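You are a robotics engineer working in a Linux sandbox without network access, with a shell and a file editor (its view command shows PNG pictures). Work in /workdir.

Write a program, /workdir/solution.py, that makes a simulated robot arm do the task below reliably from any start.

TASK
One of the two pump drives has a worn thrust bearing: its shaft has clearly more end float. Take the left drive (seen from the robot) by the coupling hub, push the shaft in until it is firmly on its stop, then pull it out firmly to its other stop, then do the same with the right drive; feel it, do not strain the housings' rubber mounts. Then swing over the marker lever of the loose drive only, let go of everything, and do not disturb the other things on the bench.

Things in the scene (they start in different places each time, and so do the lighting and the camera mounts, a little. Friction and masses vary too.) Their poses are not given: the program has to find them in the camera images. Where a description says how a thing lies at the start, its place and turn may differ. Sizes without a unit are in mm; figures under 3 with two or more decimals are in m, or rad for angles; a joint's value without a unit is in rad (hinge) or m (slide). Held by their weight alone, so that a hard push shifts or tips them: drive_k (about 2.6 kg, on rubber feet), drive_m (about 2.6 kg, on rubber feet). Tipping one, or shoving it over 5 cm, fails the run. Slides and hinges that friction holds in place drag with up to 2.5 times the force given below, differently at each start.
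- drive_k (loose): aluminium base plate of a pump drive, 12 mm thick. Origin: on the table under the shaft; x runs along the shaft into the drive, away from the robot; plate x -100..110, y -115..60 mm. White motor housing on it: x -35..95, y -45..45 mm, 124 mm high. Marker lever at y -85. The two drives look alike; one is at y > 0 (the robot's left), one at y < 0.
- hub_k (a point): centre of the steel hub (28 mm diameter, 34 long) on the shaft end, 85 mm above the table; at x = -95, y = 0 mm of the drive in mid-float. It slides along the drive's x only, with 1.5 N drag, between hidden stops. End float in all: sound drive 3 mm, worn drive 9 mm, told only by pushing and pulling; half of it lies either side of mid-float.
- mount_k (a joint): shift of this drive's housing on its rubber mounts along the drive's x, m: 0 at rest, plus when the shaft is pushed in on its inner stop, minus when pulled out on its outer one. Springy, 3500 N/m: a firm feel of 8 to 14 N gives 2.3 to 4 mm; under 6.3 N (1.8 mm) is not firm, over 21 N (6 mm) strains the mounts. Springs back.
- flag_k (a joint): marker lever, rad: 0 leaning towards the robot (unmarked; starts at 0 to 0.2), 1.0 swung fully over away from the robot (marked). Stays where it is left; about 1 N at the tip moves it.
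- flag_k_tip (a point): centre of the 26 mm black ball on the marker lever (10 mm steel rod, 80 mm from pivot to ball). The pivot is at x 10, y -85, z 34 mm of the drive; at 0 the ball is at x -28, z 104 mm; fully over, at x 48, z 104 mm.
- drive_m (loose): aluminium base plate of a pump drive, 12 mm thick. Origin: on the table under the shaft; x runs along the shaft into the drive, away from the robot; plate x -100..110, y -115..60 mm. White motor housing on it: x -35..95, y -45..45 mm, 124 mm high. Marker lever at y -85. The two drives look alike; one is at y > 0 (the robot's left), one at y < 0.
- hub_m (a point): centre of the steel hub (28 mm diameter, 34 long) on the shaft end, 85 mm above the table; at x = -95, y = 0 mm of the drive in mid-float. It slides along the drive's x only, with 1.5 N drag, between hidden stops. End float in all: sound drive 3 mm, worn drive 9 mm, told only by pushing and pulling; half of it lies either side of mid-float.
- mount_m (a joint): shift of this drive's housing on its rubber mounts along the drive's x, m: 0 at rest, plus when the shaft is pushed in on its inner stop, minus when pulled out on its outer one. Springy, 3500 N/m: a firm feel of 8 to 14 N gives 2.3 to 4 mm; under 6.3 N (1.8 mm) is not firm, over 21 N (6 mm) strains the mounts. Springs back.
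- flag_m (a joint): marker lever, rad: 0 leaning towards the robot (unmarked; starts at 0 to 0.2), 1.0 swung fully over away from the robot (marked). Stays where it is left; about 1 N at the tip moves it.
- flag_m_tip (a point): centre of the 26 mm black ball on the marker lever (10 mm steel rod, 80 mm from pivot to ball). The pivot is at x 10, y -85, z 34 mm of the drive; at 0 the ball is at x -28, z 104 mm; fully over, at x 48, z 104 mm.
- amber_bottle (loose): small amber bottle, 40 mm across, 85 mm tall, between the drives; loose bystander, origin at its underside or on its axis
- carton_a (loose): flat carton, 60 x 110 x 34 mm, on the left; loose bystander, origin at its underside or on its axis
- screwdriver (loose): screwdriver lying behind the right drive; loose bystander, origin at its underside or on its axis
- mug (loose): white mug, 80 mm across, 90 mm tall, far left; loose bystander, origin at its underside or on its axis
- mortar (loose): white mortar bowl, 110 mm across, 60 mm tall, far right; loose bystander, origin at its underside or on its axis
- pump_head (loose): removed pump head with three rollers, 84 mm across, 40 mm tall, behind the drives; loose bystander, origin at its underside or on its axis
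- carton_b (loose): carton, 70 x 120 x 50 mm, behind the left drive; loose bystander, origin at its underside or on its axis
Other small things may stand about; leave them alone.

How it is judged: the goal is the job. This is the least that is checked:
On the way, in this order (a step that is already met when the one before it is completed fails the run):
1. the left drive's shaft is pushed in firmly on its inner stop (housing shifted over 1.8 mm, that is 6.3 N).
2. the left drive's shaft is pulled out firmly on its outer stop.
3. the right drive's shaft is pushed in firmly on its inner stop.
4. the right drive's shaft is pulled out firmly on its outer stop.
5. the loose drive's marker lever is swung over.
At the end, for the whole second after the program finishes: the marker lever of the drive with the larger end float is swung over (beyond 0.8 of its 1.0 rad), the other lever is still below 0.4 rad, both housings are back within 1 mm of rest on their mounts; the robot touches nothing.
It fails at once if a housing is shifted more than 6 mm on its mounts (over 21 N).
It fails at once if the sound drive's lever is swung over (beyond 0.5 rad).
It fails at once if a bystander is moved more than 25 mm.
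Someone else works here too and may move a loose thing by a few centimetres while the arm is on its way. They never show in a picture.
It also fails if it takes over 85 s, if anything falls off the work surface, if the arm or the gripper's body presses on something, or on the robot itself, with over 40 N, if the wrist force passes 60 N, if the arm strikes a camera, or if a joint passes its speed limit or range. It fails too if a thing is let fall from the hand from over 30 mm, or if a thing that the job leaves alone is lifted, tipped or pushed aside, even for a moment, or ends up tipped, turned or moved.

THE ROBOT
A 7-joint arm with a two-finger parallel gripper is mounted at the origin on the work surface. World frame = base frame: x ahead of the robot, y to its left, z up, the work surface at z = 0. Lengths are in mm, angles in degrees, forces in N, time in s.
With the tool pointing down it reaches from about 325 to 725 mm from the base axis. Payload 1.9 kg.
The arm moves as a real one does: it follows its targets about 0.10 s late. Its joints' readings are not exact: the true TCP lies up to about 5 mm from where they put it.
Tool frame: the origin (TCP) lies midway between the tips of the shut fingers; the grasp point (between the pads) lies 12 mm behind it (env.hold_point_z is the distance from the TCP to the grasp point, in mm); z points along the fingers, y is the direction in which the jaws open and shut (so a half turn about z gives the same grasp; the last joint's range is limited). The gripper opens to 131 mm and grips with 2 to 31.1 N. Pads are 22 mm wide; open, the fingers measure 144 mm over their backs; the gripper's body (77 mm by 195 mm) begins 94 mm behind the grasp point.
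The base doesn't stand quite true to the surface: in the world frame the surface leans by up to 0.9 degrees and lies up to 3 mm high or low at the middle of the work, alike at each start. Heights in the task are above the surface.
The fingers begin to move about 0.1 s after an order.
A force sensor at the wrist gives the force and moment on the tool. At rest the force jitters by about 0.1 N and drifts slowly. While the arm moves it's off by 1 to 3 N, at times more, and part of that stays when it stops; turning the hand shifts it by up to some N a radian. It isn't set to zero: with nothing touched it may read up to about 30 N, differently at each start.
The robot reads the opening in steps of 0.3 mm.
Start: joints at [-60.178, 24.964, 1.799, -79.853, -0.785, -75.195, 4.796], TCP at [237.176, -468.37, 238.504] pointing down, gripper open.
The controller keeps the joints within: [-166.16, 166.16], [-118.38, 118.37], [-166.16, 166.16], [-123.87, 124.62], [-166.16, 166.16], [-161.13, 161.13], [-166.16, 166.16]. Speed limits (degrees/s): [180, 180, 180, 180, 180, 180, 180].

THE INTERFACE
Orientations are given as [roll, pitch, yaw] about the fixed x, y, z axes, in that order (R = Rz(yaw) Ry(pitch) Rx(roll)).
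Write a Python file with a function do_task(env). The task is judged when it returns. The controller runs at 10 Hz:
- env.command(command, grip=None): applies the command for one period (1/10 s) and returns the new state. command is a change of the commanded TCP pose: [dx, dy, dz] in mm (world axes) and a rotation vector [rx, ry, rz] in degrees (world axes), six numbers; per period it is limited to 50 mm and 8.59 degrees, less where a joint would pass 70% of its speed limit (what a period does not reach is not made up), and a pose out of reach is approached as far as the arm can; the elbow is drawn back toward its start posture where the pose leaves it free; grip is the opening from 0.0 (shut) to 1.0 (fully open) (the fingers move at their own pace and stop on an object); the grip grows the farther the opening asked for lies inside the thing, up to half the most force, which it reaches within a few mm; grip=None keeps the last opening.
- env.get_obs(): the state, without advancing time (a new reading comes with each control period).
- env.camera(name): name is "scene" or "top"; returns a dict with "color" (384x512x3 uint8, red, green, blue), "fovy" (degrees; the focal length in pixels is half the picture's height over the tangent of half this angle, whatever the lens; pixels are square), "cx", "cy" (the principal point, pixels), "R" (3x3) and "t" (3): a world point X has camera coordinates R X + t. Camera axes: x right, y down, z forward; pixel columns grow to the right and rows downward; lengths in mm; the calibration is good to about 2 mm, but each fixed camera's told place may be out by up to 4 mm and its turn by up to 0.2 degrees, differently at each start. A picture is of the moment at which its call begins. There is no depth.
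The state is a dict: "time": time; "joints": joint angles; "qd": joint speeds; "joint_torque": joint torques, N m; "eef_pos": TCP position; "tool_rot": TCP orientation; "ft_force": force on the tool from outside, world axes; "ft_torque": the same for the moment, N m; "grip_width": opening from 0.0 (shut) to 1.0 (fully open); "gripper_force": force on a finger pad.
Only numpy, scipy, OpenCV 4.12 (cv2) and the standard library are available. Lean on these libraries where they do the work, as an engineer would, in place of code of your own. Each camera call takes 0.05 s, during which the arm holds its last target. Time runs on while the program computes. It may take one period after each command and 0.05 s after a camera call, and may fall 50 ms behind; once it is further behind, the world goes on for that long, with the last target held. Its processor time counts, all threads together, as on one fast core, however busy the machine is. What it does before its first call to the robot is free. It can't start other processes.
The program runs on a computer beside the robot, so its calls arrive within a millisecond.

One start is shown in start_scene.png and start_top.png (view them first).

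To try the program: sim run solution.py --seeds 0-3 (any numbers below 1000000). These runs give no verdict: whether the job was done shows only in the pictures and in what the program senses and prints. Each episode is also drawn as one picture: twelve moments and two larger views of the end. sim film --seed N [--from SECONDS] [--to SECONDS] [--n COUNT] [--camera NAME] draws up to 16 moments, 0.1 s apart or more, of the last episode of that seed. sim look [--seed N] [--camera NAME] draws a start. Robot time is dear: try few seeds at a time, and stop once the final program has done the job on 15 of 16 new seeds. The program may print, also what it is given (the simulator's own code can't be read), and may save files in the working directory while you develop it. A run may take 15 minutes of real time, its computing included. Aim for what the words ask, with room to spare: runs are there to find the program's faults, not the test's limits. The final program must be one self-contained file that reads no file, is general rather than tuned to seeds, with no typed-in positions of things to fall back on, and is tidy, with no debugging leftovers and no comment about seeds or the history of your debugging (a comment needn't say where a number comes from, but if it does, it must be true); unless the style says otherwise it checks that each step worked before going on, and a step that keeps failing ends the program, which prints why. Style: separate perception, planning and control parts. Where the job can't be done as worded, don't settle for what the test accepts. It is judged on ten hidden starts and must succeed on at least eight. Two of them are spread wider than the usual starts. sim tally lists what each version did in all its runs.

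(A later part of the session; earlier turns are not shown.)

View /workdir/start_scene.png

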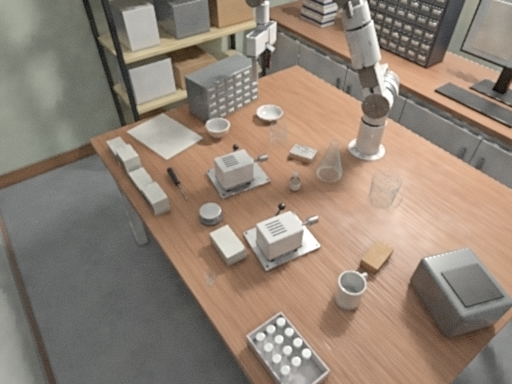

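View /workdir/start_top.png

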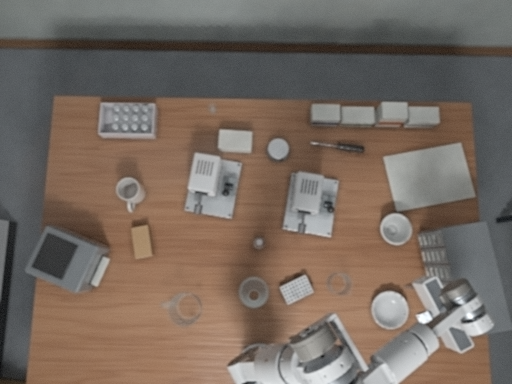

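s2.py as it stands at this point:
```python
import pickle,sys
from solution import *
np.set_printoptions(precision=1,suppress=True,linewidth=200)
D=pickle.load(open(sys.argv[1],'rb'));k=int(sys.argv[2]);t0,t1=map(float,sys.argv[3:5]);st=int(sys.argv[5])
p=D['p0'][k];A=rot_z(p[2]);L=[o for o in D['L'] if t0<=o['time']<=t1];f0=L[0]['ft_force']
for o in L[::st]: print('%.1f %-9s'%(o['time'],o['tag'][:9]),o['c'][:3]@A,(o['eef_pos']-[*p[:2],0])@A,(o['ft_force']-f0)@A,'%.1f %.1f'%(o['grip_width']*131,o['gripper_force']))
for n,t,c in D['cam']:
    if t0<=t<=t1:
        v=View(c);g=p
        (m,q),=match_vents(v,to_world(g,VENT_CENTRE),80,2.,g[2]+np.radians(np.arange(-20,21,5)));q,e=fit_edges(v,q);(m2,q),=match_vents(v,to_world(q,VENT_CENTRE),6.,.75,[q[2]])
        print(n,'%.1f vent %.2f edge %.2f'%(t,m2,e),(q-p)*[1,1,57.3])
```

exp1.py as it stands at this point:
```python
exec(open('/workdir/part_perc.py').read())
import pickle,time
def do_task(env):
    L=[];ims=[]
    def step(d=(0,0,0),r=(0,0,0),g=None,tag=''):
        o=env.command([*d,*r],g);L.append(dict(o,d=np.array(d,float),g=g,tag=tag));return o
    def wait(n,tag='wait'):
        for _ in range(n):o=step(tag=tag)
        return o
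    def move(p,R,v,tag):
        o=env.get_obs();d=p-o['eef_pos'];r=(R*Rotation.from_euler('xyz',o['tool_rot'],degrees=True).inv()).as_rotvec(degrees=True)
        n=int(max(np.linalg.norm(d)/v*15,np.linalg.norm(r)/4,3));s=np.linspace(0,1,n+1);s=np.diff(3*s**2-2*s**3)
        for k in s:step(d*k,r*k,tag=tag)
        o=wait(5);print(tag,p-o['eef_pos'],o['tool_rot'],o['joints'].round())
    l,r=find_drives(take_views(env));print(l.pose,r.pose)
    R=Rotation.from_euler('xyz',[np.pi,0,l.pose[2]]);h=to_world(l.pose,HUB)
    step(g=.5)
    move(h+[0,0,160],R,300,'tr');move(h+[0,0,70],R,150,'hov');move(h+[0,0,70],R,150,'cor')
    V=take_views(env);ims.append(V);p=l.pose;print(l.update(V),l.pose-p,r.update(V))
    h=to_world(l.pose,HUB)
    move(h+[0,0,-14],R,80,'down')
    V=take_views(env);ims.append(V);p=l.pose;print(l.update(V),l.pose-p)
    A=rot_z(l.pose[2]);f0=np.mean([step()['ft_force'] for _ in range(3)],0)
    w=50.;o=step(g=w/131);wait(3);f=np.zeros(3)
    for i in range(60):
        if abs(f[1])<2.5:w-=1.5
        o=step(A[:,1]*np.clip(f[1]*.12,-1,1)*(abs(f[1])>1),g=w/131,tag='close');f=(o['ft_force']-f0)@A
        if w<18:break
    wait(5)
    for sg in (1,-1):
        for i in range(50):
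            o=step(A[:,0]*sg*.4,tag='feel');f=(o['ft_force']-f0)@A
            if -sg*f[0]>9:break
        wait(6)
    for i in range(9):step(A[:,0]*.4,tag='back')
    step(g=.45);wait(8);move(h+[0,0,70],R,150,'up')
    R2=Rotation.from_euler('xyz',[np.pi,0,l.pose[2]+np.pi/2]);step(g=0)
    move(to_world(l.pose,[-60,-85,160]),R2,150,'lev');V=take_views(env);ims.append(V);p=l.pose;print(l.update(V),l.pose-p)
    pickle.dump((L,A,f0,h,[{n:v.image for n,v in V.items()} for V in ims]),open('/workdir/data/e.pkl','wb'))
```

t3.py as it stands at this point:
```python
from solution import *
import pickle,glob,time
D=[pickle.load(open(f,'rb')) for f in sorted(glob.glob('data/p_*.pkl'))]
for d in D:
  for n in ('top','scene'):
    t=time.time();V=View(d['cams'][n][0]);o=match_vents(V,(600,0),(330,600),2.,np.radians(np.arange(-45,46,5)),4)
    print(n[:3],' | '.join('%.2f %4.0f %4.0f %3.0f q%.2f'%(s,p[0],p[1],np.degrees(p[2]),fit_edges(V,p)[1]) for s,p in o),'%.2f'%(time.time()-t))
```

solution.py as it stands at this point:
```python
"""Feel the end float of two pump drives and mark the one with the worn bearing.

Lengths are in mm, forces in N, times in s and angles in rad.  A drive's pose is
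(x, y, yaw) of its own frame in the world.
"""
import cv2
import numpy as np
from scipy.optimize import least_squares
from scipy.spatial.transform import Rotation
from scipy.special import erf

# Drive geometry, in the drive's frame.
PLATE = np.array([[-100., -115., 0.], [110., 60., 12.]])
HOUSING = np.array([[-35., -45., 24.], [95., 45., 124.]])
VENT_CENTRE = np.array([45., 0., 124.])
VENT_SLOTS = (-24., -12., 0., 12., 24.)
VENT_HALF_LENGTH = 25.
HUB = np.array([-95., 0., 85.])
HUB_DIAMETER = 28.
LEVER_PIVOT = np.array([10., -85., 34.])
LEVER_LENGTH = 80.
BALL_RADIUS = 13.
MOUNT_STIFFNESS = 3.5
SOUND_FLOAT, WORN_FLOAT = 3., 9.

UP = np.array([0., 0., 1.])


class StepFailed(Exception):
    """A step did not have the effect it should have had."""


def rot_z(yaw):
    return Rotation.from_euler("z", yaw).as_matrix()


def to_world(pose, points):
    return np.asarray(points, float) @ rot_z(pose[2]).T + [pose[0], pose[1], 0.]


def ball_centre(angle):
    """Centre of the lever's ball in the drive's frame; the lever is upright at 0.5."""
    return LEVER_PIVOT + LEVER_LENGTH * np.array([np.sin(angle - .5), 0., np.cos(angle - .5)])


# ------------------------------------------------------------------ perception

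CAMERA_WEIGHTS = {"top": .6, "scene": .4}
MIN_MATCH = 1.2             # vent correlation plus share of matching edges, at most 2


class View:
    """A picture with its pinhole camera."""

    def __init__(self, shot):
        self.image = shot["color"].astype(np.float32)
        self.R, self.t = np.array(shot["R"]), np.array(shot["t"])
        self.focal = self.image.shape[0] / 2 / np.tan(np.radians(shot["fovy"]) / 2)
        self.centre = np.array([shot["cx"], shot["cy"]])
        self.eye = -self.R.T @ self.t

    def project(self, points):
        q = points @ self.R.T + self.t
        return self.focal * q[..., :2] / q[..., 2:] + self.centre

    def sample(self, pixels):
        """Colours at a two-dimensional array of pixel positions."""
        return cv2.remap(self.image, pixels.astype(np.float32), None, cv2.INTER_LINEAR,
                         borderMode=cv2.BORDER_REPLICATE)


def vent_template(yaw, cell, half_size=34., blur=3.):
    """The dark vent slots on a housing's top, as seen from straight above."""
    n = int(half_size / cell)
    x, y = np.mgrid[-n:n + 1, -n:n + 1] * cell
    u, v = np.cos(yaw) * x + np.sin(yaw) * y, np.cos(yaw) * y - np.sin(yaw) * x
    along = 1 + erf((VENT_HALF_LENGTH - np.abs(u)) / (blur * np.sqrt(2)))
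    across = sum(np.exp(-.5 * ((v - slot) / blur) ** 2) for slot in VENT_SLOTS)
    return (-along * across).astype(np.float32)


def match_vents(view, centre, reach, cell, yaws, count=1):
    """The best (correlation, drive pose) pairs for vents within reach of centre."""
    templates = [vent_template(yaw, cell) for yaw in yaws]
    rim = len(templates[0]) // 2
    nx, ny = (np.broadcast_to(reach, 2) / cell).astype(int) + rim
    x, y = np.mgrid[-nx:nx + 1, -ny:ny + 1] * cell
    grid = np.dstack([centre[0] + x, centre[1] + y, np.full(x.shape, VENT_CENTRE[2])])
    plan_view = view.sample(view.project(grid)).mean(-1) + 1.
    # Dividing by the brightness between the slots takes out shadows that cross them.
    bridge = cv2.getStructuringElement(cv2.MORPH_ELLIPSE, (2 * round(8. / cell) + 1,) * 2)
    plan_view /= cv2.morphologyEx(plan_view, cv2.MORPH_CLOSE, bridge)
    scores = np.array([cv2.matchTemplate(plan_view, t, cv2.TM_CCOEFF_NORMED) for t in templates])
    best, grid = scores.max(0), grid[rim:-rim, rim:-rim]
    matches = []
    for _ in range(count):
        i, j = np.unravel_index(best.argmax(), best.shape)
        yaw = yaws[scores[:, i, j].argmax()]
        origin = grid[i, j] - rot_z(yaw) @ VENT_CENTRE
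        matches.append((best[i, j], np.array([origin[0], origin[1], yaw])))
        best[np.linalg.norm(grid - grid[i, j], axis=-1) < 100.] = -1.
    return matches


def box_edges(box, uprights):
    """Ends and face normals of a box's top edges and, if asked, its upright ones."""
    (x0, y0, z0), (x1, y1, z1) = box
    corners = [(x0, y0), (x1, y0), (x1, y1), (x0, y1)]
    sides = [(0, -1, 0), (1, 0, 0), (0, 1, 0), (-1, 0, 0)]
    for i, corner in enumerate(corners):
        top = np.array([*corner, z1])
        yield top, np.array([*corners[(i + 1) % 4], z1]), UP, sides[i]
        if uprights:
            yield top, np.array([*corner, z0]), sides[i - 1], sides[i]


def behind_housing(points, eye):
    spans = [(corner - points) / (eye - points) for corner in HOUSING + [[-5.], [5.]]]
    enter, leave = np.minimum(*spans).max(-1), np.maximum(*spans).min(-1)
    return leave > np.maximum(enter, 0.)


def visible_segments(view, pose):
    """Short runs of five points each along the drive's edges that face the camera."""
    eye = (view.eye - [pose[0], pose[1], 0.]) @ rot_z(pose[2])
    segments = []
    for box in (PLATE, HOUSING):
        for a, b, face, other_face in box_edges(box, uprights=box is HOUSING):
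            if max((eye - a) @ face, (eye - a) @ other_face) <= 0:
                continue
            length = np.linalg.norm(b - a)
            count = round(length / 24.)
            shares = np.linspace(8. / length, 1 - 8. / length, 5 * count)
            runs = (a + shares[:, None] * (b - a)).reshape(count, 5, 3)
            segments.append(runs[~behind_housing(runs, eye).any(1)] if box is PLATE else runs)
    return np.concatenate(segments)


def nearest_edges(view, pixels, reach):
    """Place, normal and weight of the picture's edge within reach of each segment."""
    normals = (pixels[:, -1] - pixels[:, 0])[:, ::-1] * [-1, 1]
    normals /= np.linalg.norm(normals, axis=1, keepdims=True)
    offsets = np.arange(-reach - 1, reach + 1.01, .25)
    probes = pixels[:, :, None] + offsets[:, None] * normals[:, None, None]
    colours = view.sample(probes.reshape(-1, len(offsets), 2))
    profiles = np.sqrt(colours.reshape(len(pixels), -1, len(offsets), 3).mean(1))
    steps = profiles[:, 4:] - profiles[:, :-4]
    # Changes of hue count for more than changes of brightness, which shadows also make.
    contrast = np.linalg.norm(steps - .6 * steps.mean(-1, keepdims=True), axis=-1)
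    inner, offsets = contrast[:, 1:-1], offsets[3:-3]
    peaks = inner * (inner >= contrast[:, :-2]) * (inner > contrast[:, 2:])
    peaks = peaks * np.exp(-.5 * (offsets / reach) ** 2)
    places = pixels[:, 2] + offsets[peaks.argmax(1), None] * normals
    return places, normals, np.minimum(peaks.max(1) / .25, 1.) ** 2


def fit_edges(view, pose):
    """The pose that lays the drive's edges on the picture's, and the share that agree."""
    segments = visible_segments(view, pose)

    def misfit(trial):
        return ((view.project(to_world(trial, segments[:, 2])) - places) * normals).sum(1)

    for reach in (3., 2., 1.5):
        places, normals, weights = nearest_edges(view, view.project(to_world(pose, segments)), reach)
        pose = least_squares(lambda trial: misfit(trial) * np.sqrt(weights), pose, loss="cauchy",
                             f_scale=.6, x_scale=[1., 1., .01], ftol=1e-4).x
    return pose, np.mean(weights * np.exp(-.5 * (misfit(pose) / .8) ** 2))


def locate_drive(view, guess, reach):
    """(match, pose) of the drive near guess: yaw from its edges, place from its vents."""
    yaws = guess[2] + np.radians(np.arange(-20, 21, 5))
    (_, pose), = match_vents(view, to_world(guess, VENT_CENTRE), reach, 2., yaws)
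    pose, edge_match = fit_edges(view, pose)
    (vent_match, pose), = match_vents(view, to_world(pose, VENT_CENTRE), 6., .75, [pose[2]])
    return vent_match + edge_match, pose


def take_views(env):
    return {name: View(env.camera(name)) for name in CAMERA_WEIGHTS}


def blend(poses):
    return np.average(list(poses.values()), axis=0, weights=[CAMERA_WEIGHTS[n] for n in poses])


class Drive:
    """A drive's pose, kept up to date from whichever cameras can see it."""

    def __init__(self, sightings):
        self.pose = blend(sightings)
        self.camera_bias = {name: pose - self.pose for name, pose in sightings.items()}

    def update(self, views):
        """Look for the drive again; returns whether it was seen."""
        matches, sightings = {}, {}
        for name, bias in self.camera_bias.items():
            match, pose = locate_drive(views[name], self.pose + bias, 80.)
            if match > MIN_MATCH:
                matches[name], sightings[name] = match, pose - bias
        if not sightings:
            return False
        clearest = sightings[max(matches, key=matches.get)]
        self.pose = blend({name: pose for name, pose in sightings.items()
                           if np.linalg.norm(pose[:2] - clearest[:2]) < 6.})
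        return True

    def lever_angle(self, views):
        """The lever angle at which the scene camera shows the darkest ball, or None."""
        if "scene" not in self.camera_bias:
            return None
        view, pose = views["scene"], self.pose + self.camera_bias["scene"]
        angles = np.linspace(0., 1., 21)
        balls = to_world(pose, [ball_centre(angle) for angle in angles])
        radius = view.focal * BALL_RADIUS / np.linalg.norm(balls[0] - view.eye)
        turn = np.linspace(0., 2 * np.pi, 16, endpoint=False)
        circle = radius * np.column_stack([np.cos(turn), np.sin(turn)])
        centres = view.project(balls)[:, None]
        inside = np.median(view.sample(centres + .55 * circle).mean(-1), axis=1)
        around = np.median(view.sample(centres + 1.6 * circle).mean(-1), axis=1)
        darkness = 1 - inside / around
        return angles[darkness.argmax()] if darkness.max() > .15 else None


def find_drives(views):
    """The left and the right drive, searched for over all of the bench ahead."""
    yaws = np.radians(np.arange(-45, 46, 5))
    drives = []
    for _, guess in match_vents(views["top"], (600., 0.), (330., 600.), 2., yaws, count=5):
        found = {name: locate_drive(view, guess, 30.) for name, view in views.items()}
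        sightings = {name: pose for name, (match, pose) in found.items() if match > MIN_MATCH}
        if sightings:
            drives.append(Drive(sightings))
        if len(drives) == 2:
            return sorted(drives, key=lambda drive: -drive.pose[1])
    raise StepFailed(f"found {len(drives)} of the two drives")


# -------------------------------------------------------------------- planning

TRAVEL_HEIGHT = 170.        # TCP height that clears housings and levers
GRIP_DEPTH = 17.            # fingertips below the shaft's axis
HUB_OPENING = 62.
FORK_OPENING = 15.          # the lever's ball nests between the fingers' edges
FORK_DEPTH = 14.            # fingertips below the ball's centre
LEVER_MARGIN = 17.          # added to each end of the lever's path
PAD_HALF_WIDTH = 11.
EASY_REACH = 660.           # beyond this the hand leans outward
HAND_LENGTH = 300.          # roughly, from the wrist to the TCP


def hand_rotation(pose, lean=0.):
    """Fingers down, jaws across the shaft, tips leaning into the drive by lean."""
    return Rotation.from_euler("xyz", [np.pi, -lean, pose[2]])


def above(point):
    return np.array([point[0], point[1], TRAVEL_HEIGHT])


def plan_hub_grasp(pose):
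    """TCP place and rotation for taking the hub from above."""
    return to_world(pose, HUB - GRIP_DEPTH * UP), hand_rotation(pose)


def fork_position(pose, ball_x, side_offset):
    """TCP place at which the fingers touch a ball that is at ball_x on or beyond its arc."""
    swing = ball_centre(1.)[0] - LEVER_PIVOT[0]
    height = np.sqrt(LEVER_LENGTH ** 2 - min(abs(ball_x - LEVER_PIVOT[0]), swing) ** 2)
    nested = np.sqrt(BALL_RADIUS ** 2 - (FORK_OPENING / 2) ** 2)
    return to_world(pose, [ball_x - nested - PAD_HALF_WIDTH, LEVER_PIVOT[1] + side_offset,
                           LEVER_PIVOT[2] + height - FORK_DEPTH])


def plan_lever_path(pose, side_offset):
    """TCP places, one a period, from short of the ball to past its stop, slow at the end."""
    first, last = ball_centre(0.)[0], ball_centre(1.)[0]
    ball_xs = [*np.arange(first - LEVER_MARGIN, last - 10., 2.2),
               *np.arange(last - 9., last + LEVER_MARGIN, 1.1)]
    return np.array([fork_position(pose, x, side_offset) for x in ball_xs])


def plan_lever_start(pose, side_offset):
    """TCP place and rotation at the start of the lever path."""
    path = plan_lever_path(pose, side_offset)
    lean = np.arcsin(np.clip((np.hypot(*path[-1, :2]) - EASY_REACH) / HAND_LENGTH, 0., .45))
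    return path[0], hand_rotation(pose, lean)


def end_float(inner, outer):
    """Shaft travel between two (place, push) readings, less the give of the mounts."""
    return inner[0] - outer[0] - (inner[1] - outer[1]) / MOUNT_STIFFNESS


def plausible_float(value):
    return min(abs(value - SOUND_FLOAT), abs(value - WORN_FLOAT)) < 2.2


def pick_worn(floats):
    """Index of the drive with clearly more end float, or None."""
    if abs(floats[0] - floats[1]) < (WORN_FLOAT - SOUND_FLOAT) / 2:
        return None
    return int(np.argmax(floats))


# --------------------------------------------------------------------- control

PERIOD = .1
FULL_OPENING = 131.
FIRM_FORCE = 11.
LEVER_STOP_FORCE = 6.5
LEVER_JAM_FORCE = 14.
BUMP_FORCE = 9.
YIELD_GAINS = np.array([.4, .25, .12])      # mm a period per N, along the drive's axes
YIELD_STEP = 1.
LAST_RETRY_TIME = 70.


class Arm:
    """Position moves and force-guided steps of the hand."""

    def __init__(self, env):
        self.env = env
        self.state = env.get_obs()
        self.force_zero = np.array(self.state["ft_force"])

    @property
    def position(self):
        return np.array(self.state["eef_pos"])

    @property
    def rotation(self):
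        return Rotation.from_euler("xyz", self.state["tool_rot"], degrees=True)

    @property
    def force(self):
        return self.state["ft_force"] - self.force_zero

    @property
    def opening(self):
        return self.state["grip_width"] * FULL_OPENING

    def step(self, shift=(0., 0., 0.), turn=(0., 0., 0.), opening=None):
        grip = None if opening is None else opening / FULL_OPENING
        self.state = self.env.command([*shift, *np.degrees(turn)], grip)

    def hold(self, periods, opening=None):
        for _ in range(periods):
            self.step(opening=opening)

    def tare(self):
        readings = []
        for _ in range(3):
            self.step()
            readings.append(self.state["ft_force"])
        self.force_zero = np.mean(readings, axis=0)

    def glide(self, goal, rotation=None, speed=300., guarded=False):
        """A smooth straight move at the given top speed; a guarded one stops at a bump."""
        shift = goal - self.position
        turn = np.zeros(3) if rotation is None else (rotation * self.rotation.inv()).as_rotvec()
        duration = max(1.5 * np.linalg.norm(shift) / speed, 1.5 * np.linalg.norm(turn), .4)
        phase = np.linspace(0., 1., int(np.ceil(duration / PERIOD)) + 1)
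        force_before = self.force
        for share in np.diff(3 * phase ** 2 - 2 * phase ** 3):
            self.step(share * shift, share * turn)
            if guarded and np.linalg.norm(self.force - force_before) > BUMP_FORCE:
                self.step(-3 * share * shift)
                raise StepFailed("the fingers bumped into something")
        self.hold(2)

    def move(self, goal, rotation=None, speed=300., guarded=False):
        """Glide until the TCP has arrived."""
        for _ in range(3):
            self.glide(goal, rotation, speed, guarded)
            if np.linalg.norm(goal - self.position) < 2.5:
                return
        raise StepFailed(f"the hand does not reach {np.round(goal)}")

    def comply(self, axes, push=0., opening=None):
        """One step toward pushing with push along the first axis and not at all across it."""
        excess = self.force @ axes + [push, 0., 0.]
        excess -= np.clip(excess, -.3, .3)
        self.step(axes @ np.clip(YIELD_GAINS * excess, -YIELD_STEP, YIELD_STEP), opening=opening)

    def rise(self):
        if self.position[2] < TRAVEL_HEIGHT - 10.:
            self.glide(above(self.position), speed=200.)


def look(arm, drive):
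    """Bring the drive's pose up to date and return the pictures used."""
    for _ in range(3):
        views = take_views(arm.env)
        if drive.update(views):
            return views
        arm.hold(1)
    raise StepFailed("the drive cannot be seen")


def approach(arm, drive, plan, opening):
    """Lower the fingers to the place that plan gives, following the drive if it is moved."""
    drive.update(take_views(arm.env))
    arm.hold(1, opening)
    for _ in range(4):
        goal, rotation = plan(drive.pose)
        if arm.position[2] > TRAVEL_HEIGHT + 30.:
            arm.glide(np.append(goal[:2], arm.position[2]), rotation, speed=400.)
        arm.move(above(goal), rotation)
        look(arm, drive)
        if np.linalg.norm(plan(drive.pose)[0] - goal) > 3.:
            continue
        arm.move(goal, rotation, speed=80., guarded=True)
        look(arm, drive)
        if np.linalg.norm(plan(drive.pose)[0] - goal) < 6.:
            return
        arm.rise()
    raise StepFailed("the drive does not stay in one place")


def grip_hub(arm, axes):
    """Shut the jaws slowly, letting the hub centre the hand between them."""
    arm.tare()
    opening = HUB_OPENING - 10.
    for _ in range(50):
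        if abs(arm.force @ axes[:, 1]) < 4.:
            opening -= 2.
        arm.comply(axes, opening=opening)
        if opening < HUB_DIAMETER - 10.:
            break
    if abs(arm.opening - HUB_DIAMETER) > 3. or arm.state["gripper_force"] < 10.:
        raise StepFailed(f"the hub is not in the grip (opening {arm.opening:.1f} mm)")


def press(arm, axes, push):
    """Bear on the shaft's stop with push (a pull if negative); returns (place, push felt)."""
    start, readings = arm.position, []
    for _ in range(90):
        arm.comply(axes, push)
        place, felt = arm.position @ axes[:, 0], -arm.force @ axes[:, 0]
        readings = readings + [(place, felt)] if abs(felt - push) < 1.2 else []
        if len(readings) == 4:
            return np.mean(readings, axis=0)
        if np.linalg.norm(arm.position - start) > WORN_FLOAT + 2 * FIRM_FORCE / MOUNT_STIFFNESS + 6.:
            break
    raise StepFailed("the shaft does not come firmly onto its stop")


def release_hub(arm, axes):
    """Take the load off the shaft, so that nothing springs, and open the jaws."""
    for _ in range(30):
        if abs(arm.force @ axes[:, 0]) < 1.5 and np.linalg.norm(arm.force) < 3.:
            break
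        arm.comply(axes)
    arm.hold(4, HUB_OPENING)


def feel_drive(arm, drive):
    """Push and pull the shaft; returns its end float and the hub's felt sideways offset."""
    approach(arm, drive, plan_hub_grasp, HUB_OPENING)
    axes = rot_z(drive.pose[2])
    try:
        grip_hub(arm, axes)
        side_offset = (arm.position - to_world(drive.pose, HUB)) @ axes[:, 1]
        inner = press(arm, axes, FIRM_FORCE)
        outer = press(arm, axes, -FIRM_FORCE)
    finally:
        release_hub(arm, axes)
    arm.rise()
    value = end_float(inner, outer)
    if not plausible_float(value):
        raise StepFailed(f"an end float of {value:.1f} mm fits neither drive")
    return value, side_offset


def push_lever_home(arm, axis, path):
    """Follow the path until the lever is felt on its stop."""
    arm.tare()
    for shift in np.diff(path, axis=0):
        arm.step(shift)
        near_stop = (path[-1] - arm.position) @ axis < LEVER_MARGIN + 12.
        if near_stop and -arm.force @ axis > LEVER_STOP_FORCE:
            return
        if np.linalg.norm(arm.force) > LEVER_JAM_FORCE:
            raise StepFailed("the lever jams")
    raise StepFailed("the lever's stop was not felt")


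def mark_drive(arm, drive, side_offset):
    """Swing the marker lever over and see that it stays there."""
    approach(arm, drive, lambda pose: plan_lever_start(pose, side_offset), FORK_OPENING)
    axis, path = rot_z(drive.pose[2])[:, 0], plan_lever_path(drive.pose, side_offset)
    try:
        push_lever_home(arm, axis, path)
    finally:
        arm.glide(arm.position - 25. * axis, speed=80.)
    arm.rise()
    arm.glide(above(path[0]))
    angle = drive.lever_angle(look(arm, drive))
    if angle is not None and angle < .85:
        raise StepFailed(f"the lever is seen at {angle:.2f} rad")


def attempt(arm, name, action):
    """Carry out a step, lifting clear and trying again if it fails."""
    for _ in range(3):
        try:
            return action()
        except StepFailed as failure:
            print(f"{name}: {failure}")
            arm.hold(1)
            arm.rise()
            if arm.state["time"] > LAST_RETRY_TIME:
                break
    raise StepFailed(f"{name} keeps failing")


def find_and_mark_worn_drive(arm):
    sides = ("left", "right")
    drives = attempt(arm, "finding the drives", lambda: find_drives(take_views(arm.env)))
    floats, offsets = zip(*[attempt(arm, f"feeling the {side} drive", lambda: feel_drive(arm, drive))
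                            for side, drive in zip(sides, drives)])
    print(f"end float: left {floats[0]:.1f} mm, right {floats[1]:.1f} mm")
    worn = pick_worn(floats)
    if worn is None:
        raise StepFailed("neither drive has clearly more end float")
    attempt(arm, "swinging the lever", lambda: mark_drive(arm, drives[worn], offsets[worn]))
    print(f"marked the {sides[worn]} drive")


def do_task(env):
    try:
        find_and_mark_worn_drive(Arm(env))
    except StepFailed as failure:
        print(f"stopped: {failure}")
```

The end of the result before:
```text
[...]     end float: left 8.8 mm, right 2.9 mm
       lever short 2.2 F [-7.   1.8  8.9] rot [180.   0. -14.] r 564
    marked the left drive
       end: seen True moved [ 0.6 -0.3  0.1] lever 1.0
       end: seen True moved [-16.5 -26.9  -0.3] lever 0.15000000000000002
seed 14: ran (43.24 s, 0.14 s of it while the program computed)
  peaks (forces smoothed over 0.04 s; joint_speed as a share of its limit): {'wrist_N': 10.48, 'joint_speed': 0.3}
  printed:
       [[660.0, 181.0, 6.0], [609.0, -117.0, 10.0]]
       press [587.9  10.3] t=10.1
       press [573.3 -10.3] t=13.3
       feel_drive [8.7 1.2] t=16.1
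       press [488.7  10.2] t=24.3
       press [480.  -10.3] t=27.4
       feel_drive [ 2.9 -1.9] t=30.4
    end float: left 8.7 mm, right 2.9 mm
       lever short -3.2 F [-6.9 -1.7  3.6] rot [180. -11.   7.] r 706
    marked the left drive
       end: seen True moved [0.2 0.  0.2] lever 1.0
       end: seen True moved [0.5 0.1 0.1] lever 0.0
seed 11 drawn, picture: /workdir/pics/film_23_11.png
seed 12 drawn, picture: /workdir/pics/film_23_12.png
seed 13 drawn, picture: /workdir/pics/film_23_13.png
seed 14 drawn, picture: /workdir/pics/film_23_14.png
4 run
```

```bash
cd /workdir; python3 s2.py data/r_553_191.pkl 0 35 42.5 2 | grep -v vent; cat > z.py <<'E'
import pickle,sys,glob
from solution import *
rows=[]
for f in sys.argv[1:]:
    D=pickle.load(open(f,'rb'));S=[c for n,t,c in D['cam'] if n=='scene'];T=[c for n,t,c in D['cam'] if n=='top']
    def crop(c,p):
        v=View(c);q=v.project(to_world(p,[-10,-30,80])).astype(int)
        return cv2.resize(c['color'][q[1]-40:q[1]+40,q[0]-40:q[0]+40,::-1],None,fx=4,fy=4,interpolation=cv2.INTER_CUBIC)
    rows.append(np.hstack([crop(S[3],D['p0'][0])]+[crop(c,p) for p in D['p0'] for c in (S[-1],T[-1])]))
cv2.imwrite('a.png',np.vstack(rows))
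E
python3 z.py data/r_546_161.pkl data/r_635_202.pkl data/r_553_191.pkl data/r_660_181.pkl
```

View /workdir/a.png

```text
35.0 approach  [-0.   0.  -5.7] [-66.9 -86.2 103.6] [0. 0. 0.] 15.0 0.0
35.2 approach  [-0.   0.  -2.9] [-66.9 -86.2  93.8] [-0.6 -0.3 -0.5] 15.0 0.0
35.4 approach  [0. 0. 0.] [-66.8 -86.1  90.1] [-0.2 -0.3 -0.4] 15.0 0.0
35.7 push_leve [0. 0. 0.] [-67.1 -86.3  90. ] [-0.4 -0.4 -0.1] 15.0 0.0
35.9 push_leve [0. 0. 0.] [-67.1 -86.3  89.9] [-0.3 -0.4 -0.2] 15.0 0.0
36.1 push_leve [ 2.2 -0.   0. ] [-64.7 -85.5  90. ] [ 0.  -0.1 -0.3] 15.0 0.0
36.3 push_leve [ 2.2 -0.   0. ] [-60.2 -85.9  89.9] [-0.4  0.  -0.1] 15.0 0.0
36.5 push_leve [ 2.2 -0.   0. ] [-55.8 -86.1  89.9] [ 0.1 -0.2 -0.9] 15.0 0.0
36.7 push_leve [ 2.2 -0.   0.3] [-53.  -86.3  89.7] [-3.2  0.   0.7] 15.0 1.0
36.9 push_leve [ 2.2 -0.   1. ] [-48.2 -86.6  91.8] [-4.3 -0.3  3.3] 15.0 2.0
37.1 push_leve [ 2.2 -0.   0.9] [-42.9 -86.7  94. ] [-4.6 -0.7  5. ] 15.0 2.4
37.3 push_leve [ 2.2 -0.   0.7] [-37.9 -86.7  95.7] [-3.8 -0.6  4.1] 15.0 2.1
37.5 push_leve [ 2.2 -0.   0.6] [-33.4 -86.6  96.8] [-3.  -0.7  3.2] 15.0 1.8
37.7 push_leve [ 2.2 -0.   0.5] [-29.  -86.6  97.7] [-2.9 -0.9  2.6] 15.0 1.6
37.9 push_leve [ 2.2 -0.   0.3] [-24.7 -86.5  98.5] [-2.6 -1.1  2.4] 15.0 1.3
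38.1 push_leve [ 2.2 -0.   0.2] [-20.3 -86.4  99.2] [-2.2 -1.3  2. ] 15.0 1.2
38.3 push_leve [ 2.2 -0.   0.1] [-16.  -86.4  99.5] [-1.8 -1.4  1.8] 15.0 1.0
38.5 push_leve [ 2.2 -0.  -0. ] [-11.6 -86.3  99.7] [-1.9 -1.3  1.7] 15.0 0.9
38.7 push_leve [ 2.2 -0.  -0.1] [ -7.3 -86.3  99.6] [-1.6 -1.1  1.8] 15.0 0.8
38.9 push_leve [ 2.2 -0.  -0.3] [ -2.9 -86.2  99.2] [-1.1 -0.9  1.1] 15.0 0.8
39.1 push_leve [ 2.2 -0.  -0.4] [  1.5 -86.2  98.6] [-1.2 -0.8  0.9] 15.0 0.7
39.3 push_leve [ 2.2 -0.  -0.5] [  5.9 -86.2  97.8] [-1.1 -0.6  0.9] 15.0 0.6
39.5 push_leve [ 2.2 -0.  -0.7] [ 10.3 -86.2  96.7] [-1.7 -0.7  0.9] 15.0 0.6
39.7 push_leve [ 2.2 -0.  -0.8] [ 14.7 -86.2  95.3] [-1.3 -0.3  0.8] 15.0 0.6
39.9 push_leve [ 1.1 -0.  -0.4] [ 17.8 -86.2  94.1] [-1.   0.   0.5] 15.0 0.6
40.1 push_leve [ 1.1 -0.  -0.5] [ 20.1 -86.2  93.3] [-1.   0.1  0.8] 15.0 0.5
40.3 push_leve [ 1.1 -0.  -0.5] [ 22.3 -86.2  92.3] [-0.9  0.3  0.9] 15.0 0.5
40.5 push_leve [ 1.1 -0.  -0.6] [ 23.1 -86.2  91.5] [-4.2 -0.3  3.7] 15.0 2.1
40.7 push_leve [ 1.1 -0.  -0.1] [ 23.5 -86.2  91. ] [-7.6 -0.3  8.7] 15.0 4.3
40.9           [-6.2  0.   0. ] [ 23.5 -86.2  90.7] [-4.3  0.1  7.7] 15.0 3.6
41.1           [-6.2  0.   0. ] [ 12.1 -87.3  89.1] [-0.2  0.  -0.8] 15.0 0.0
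41.3           [0. 0. 0.] [  3.4 -86.3  90.2] [-0.6 -0.5 -0.5] 15.0 0.0
41.5           [0.  0.  5.9] [  2.7 -86.6  90.4] [-0.2 -0.1 -1.5] 15.0 0.0
41.7           [ 0.   0.  19.3] [  2.5 -86.9 112.1] [-0.1  0.4 -1.7] 15.0 0.0
41.9           [ 0.   0.  14.8] [  3.1 -86.1 150.5] [0.4 0.5 0.7] 15.0 0.0
42.1           [0. 0. 0.] [  3.2 -86.  170.4] [-0.4 -0.1 -0.2] 15.0 0.0
42.3           [-10.9  -0.    0. ] [  1.8 -86.7 169.8] [ 1.2  0.  -0. ] 15.0 0.0
```

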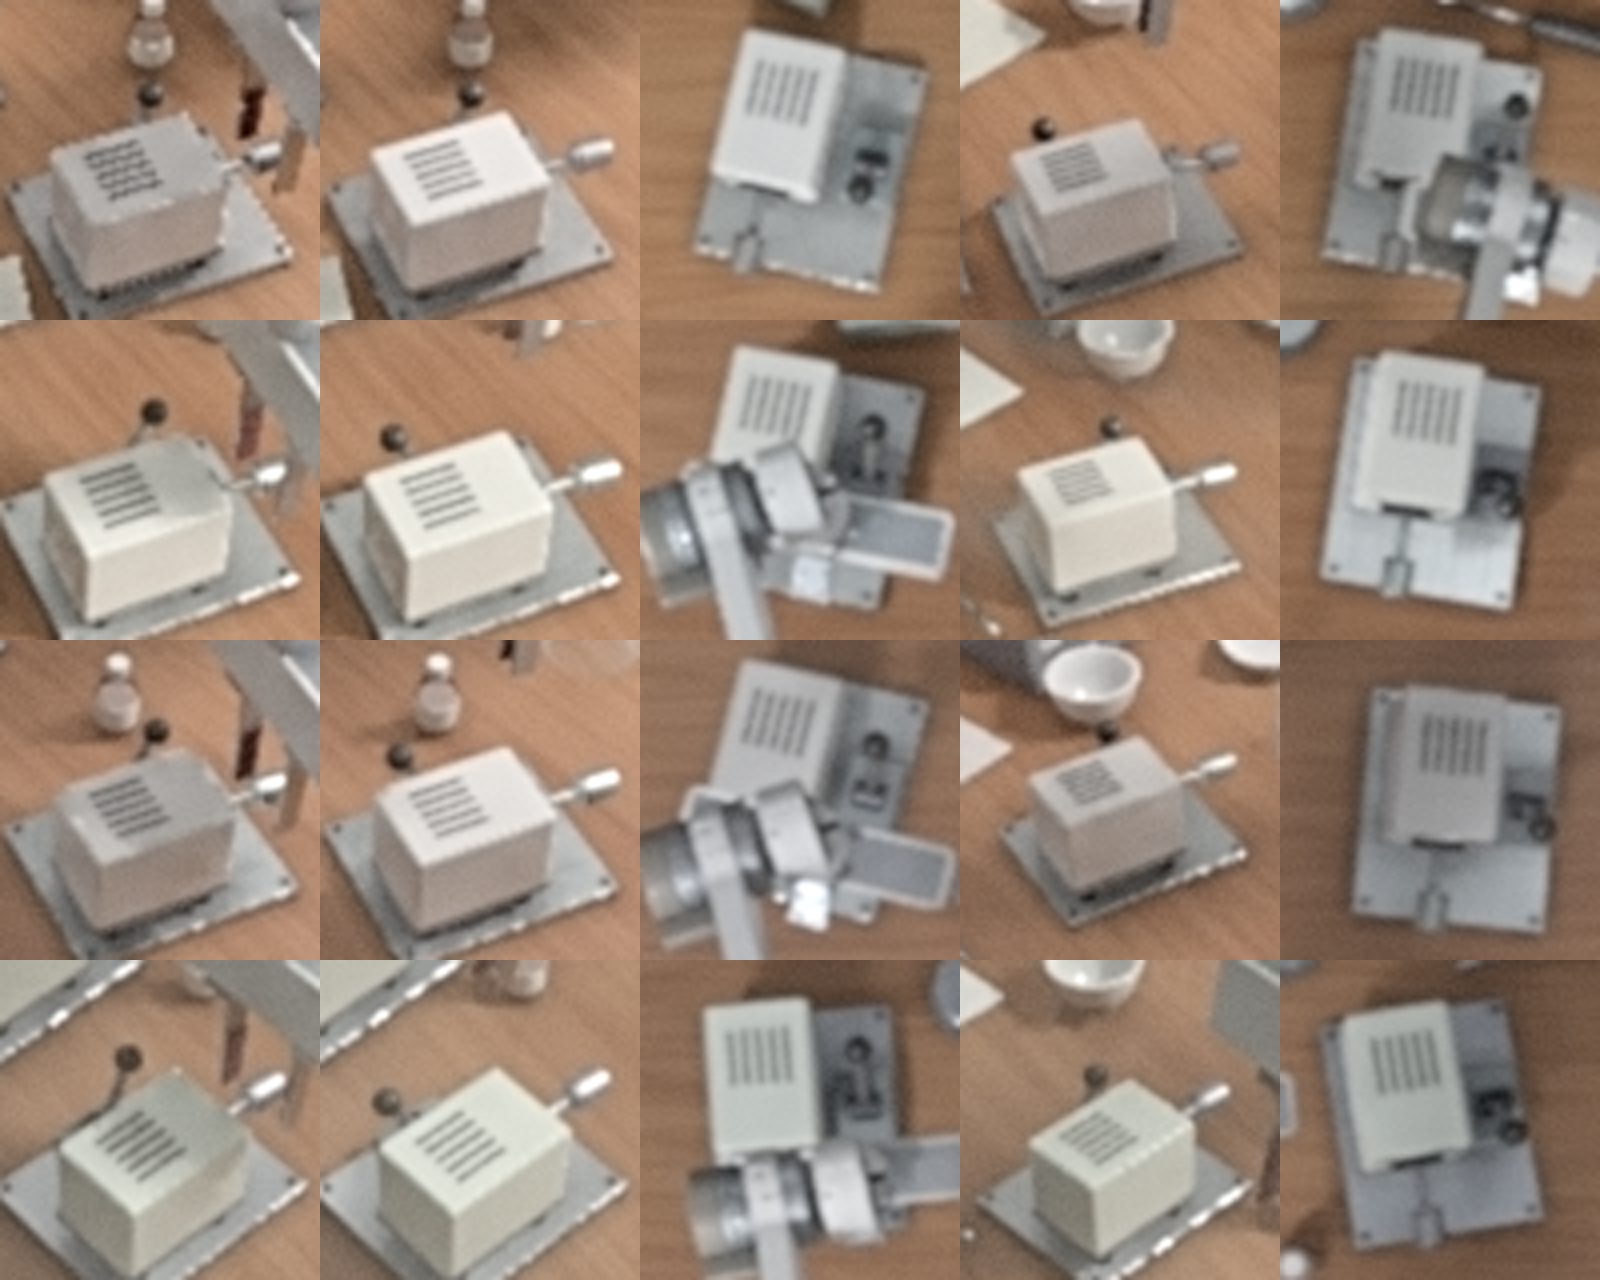

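```bash
cd /workdir; python3 - <<'E'
s=open('part_perc.py').read()
for a,b in [("at most 2\n","at most 2\nMIN_CONFIRMING_MATCH = .9   # enough where the drive shows just where it was before\n"),
("""            if match > MIN_MATCH:
""","""            unmoved = np.linalg.norm((pose - bias - self.pose)[:2]) < 4.
            if match > (MIN_CONFIRMING_MATCH if unmoved else MIN_MATCH):
""")]:
    assert s.count(a)==1; s=s.replace(a,b)
open('part_perc.py','w').write(s)
E
cat part_perc.py part_ctl.py > solution.py; sim run solution.py --seeds 100-107
```

```text
seed 100: ran (44.03 s, 0.23 s of it while the program computed)
  peaks (forces smoothed over 0.04 s; joint_speed as a share of its limit): {'wrist_N': 10.63, 'joint_speed': 0.3}
  printed:
    end float: left 2.8 mm, right 8.9 mm
    marked the right drive
seed 101: ran (43.98 s, 0.28 s of it while the program computed)
  peaks (forces smoothed over 0.04 s; joint_speed as a share of its limit): {'wrist_N': 11.56, 'joint_speed': 0.23}
  printed:
    end float: left 8.8 mm, right 2.8 mm
    marked the left drive
seed 102: ran (43.35 s, 0.05 s of it while the program computed)
  peaks (forces smoothed over 0.04 s; joint_speed as a share of its limit): {'wrist_N': 12.01, 'joint_speed': 0.27}; upsets: ['drive_k was moved 26 mm at 3.5 s']
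  printed:
    end float: left 2.8 mm, right 8.9 mm
    marked the right drive
seed 103: ran (47.48 s, 0.38 s of it while the program computed)
  peaks (forces smoothed over 0.04 s; joint_speed as a share of its limit): {'wrist_N': 11.51, 'joint_speed': 0.26}; upsets: ['drive_k was moved 18 mm at 19.0 s']
  printed:
    end float: left 8.7 mm, right 3.1 mm
    marked the left drive
seed 104: ran (44.42 s, 0.22 s of it while the program computed)
  peaks (forces smoothed over 0.04 s; joint_speed as a share of its limit): {'wrist_N': 10.63, 'joint_speed': 0.28}
  printed:
    end float: left 2.7 mm, right 8.9 mm
    marked the right drive
seed 105: ran (44.17 s, 0.37 s of it while the program computed)
  peaks (forces smoothed over 0.04 s; joint_speed as a share of its limit): {'wrist_N': 10.82, 'joint_speed': 0.25}; upsets: ['drive_k was moved 29 mm at 4.2 s']
  printed:
    end float: left 2.7 mm, right 8.9 mm
    marked the right drive
seed 106: ran (43.22 s, 0.12 s of it while the program computed)
  peaks (forces smoothed over 0.04 s; joint_speed as a share of its limit): {'wrist_N': 10.85, 'joint_speed': 0.27}
  printed:
    end float: left 8.9 mm, right 2.8 mm
    marked the left drive
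seed 107: ran (55.1 s, 0.2 s of it while the program computed)
  peaks (forces smoothed over 0.04 s; joint_speed as a share of its limit): {'wrist_N': 10.64, 'joint_speed': 0.23}
  printed:
    end float: left 2.7 mm, right 9.0 mm
    swinging the lever: the lever is seen at 0.00 rad
    marked the right drive
seed 100 drawn, picture: /workdir/pics/film_31_100.png
seed 101 drawn, picture: /workdir/pics/film_31_101.png
seed 102 drawn, picture: /workdir/pics/film_31_102.png
seed 103 drawn, picture: /workdir/pics/film_31_103.png
seed 104 drawn, picture: /workdir/pics/film_31_104.png
seed 105 drawn, picture: /workdir/pics/film_31_105.png
seed 106 drawn, picture: /workdir/pics/film_31_106.png
seed 107 drawn, picture: /workdir/pics/film_31_107.png
8 run
```

```bash
cd /workdir; sim film --seed 107 --from 38 --to 55 --n 12 --camera scene; cat solution.py logtail.py > dev.py; sim run dev.py --seeds 107; f=$(ls -t data/r_*|head -1); echo $f; cat > z2.py <<'E'
import pickle,sys
from solution import *
D=pickle.load(open(sys.argv[1],'rb'));p=D['p0'][int(sys.argv[2])];rows=[]
for nm in('scene','top'):
    r=[]
    for n,t,c in [k for k in D['cam'] if k[0]==nm][-7:]:
        v=View(c);q=v.project(to_world(p,[0,-60,100])).astype(int)
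        im=cv2.resize(c['color'][q[1]-28:q[1]+28,q[0]-28:q[0]+28,::-1],None,fx=5,fy=5,interpolation=cv2.INTER_CUBIC);cv2.putText(im,'%.1f'%t,(5,20),0,.6,(0,255,0));r.append(im)
    rows.append(np.hstack(r))
cv2.imwrite('a.png',np.vstack(rows))
E
python3 z2.py $f 1
```

View /workdir/a.png

```text
picture: /workdir/pics/part_0_107.png
seed 107: ran (54.68 s, 0.08 s of it while the program computed)
  peaks (forces smoothed over 0.04 s; joint_speed as a share of its limit): {'wrist_N': 10.63, 'joint_speed': 0.23}
  printed:
       [[606.0, 203.0, 7.0], [549.0, -234.0, 14.0]]
       press [534.3  10.2] t=10.4
       press [525.8 -10.3] t=13.1
       feel_drive [2.7 7.3] t=15.9
       press [391.9  10.2] t=25.5
       press [377.1 -10.2] t=29.2
       feel_drive [9.  3.6] t=32.1
    end float: left 2.7 mm, right 9.0 mm
       lever short -1.6 F [-7.   0.9  4.2] rot [-180.   -4.   15.] r 671
    swinging the lever: the lever is seen at 0.00 rad
       lever short -2.0 F [-7.2  0.2  3.1] rot [-180.   -4.   14.] r 671
    marked the right drive
       end: seen True moved [-0.9 -0.2 -0.2] lever 0.0
       end: seen True moved [ 0.4 -0.2  0.2] lever 1.0
seed 107 drawn, picture: /workdir/pics/film_32_107.png
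1 run
data/r_606_203.pkl
```

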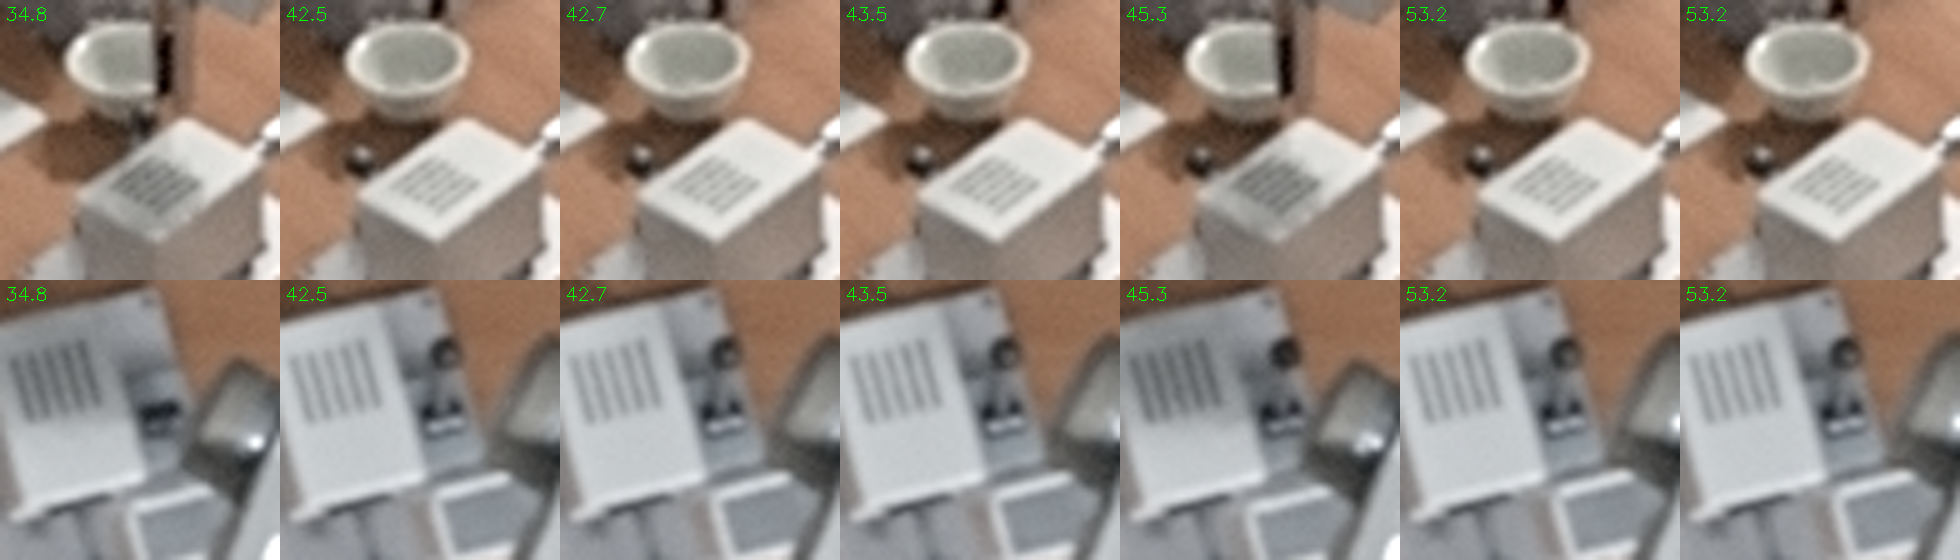

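```bash
cd /workdir; python3 - <<'E'
s=open('part_perc.py').read()
a=s.index('    def lever_angle');b=s.index('def find_drives')
s=s[:a]+'''    def lever_is_over(self, views):
        """Whether a camera shows the lever's ball at the marked end of its arc."""
        return any(ball_darkness(views[name], to_world(self.pose + bias, ball_centre(angle)))
                   > MIN_BALL_DARKNESS
                   for name, bias in self.camera_bias.items() for angle in (.95, 1.))


'''+s[b:]
s=s.replace('''def take_views''','''def ball_darkness(view, centre):
    """By what share a ball-sized spot at centre is darker than most of its surroundings."""
    radius = view.focal * BALL_RADIUS / np.linalg.norm(centre - view.eye)
    turn = np.linspace(0., 2 * np.pi, 16, endpoint=False)
    circle = radius * np.column_stack([np.cos(turn), np.sin(turn)])
    inside, around = view.sample(view.project(centre) + [.6 * circle, 1.6 * circle]).mean(-1)
    return 1 - np.median(inside) / (np.percentile(around, 35) + 1.)


def take_views''').replace("where it was before\n","where it was before\nMIN_BALL_DARKNESS = .2\n")
open('part_perc.py','w').write(s)
s=open('part_ctl.py').read()
a=s.index('    angle = drive.lever_angle');b=s.index('def attempt')
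s=s[:a]+'''    if not drive.lever_is_over(look(arm, drive)):
        raise StepFailed("the lever is not seen at its marked end")


'''+s[b:]
open('part_ctl.py','w').write(s)
E
sed -i 's/lever_angle/lever_is_over/' logtail.py; cat part_perc.py part_ctl.py > solution.py
cat > t5.py <<'E'
from solution import *
import pickle,glob
def dk(k,V): return [round(float(max(ball_darkness(V[n],to_world(k.pose+b,ball_centre(a))) for a in (.95,1.))),2) for n,b in k.camera_bias.items()]
N=[]
for f in sorted(glob.glob('data/p_*.pkl')):
    d=pickle.load(open(f,'rb'));V={n:View(d['cams'][n][0]) for n in CAMERA_WEIGHTS}
    N+=[dk(k,V) for k in find_drives(V)]
print('unmarked max',np.max(N,0))
for f in glob.glob('data/r_*'):
    C=pickle.load(open(f,'rb'))['cam'];ds=find_drives({n:View(c) for n,t,c in C[:2]})
    for sl in (C[-4:-2],C[-2:]):
        V={n:View(c) for n,t,c in sl};print(f,[(k.update(V),dk(k,V),k.lever_is_over(V)) for k in ds])
E
python3 t5.py
```

```text
unmarked max [0.13 0.23]
data/r_553_191.pkl [(True, [0.43, 0.48], True), (True, [-0.35, -0.05], False)]
data/r_553_191.pkl [(True, [0.44, 0.49], True), (True, [-0.35, -0.08], False)]
data/r_574_130.pkl [(True, [0.44, 0.47], True), (True, [0.0, 0.01], False)]
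data/r_574_130.pkl [(True, [0.47, 0.47], True), (True, [-0.0, 0.02], False)]
data/r_641_99.pkl [(True, [-0.06, 0.17], False), (True, [0.17, 0.47], True)]
data/r_641_99.pkl [(True, [-0.05, 0.19], False), (True, [0.18, 0.5], True)]
data/r_635_202.pkl [(True, [0.45, 0.41], True), (True, [-0.51, 0.02], False)]
data/r_635_202.pkl [(True, [0.44, 0.43], True), (True, [-0.48, 0.02], False)]
data/r_660_181.pkl [(True, [0.4, 0.38], True), (True, [-0.18, -0.01], False)]
data/r_660_181.pkl [(True, [0.39, 0.38], True), (True, [-0.2, -0.02], False)]
data/r_606_203.pkl [(True, [-0.02, 0.01], False), (True, [0.45, 0.22], True)]
data/r_606_203.pkl [(True, [-0.01, 0.01], False), (True, [0.44, 0.26], True)]
data/r_546_161.pkl [(True, [0.1, 0.01], False), (True, [0.42, 0.48], True)]
data/r_546_161.pkl [(True, [0.09, 0.01], False), (True, [0.43, 0.49], True)]
```

```bash
cd /workdir; sed -i 's/^MIN_BALL_DARKNESS = .2/MIN_BALL_DARKNESS = .3/' part_perc.py; cat part_perc.py part_ctl.py > solution.py; sim run solution.py --seeds 200-207 | grep -v printed:
```

```text
seed 200: ran (44.57 s, 0.07 s of it while the program computed)
  peaks (forces smoothed over 0.04 s; joint_speed as a share of its limit): {'wrist_N': 10.49, 'joint_speed': 0.28}
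    end float: left 2.7 mm, right 8.8 mm
    marked the right drive
seed 201: ran (41.55 s, 0.05 s of it while the program computed)
  peaks (forces smoothed over 0.04 s; joint_speed as a share of its limit): {'wrist_N': 10.44, 'joint_speed': 0.23}
    end float: left 2.6 mm, right 8.8 mm
    marked the right drive
seed 202: ran (43.89 s, 0.09 s of it while the program computed)
  peaks (forces smoothed over 0.04 s; joint_speed as a share of its limit): {'wrist_N': 10.67, 'joint_speed': 0.24}
    end float: left 2.7 mm, right 9.0 mm
    marked the right drive
seed 203: ran (47.67 s, 0.17 s of it while the program computed)
  peaks (forces smoothed over 0.04 s; joint_speed as a share of its limit): {'wrist_N': 10.59, 'joint_speed': 0.26}; upsets: ['drive_k was moved 23 mm at 4.7 s']
    end float: left 2.7 mm, right 8.9 mm
    marked the right drive
seed 204: ran (42.93 s, 0.12 s of it while the program computed)
  peaks (forces smoothed over 0.04 s; joint_speed as a share of its limit): {'wrist_N': 13.33, 'joint_speed': 0.26}
    end float: left 2.7 mm, right 8.8 mm
    marked the right drive
seed 205: ran (44.52 s, 0.12 s of it while the program computed)
  peaks (forces smoothed over 0.04 s; joint_speed as a share of its limit): {'wrist_N': 10.54, 'joint_speed': 0.23}; upsets: ['drive_k was moved 21 mm at 4.0 s']
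    end float: left 2.7 mm, right 8.9 mm
    marked the right drive
seed 206: ran (48.7 s)
  peaks (forces smoothed over 0.04 s; joint_speed as a share of its limit): {'wrist_N': 16.82, 'joint_speed': 0.26}; upsets: ['drive_k was moved 22 mm at 4.5 s']
    feeling the left drive: the hand does not reach [497. 272.  68.]
    end float: left 2.7 mm, right 8.8 mm
    marked the right drive
seed 207: ran (45.1 s, 0.1 s of it while the program computed)
  peaks (forces smoothed over 0.04 s; joint_speed as a share of its limit): {'wrist_N': 10.78, 'joint_speed': 0.3}; upsets: ['drive_k was moved 16 mm at 2.6 s']
    end float: left 2.7 mm, right 9.0 mm
    marked the right drive
seed 200 drawn, picture: /workdir/pics/film_40_200.png
seed 201 drawn, picture: /workdir/pics/film_40_201.png
seed 202 drawn, picture: /workdir/pics/film_40_202.png
seed 203 drawn, picture: /workdir/pics/film_40_203.png
seed 204 drawn, picture: /workdir/pics/film_40_204.png
seed 205 drawn, picture: /workdir/pics/film_40_205.png
seed 206 drawn, picture: /workdir/pics/film_40_206.png
seed 207 drawn, picture: /workdir/pics/film_40_207.png
8 run
```

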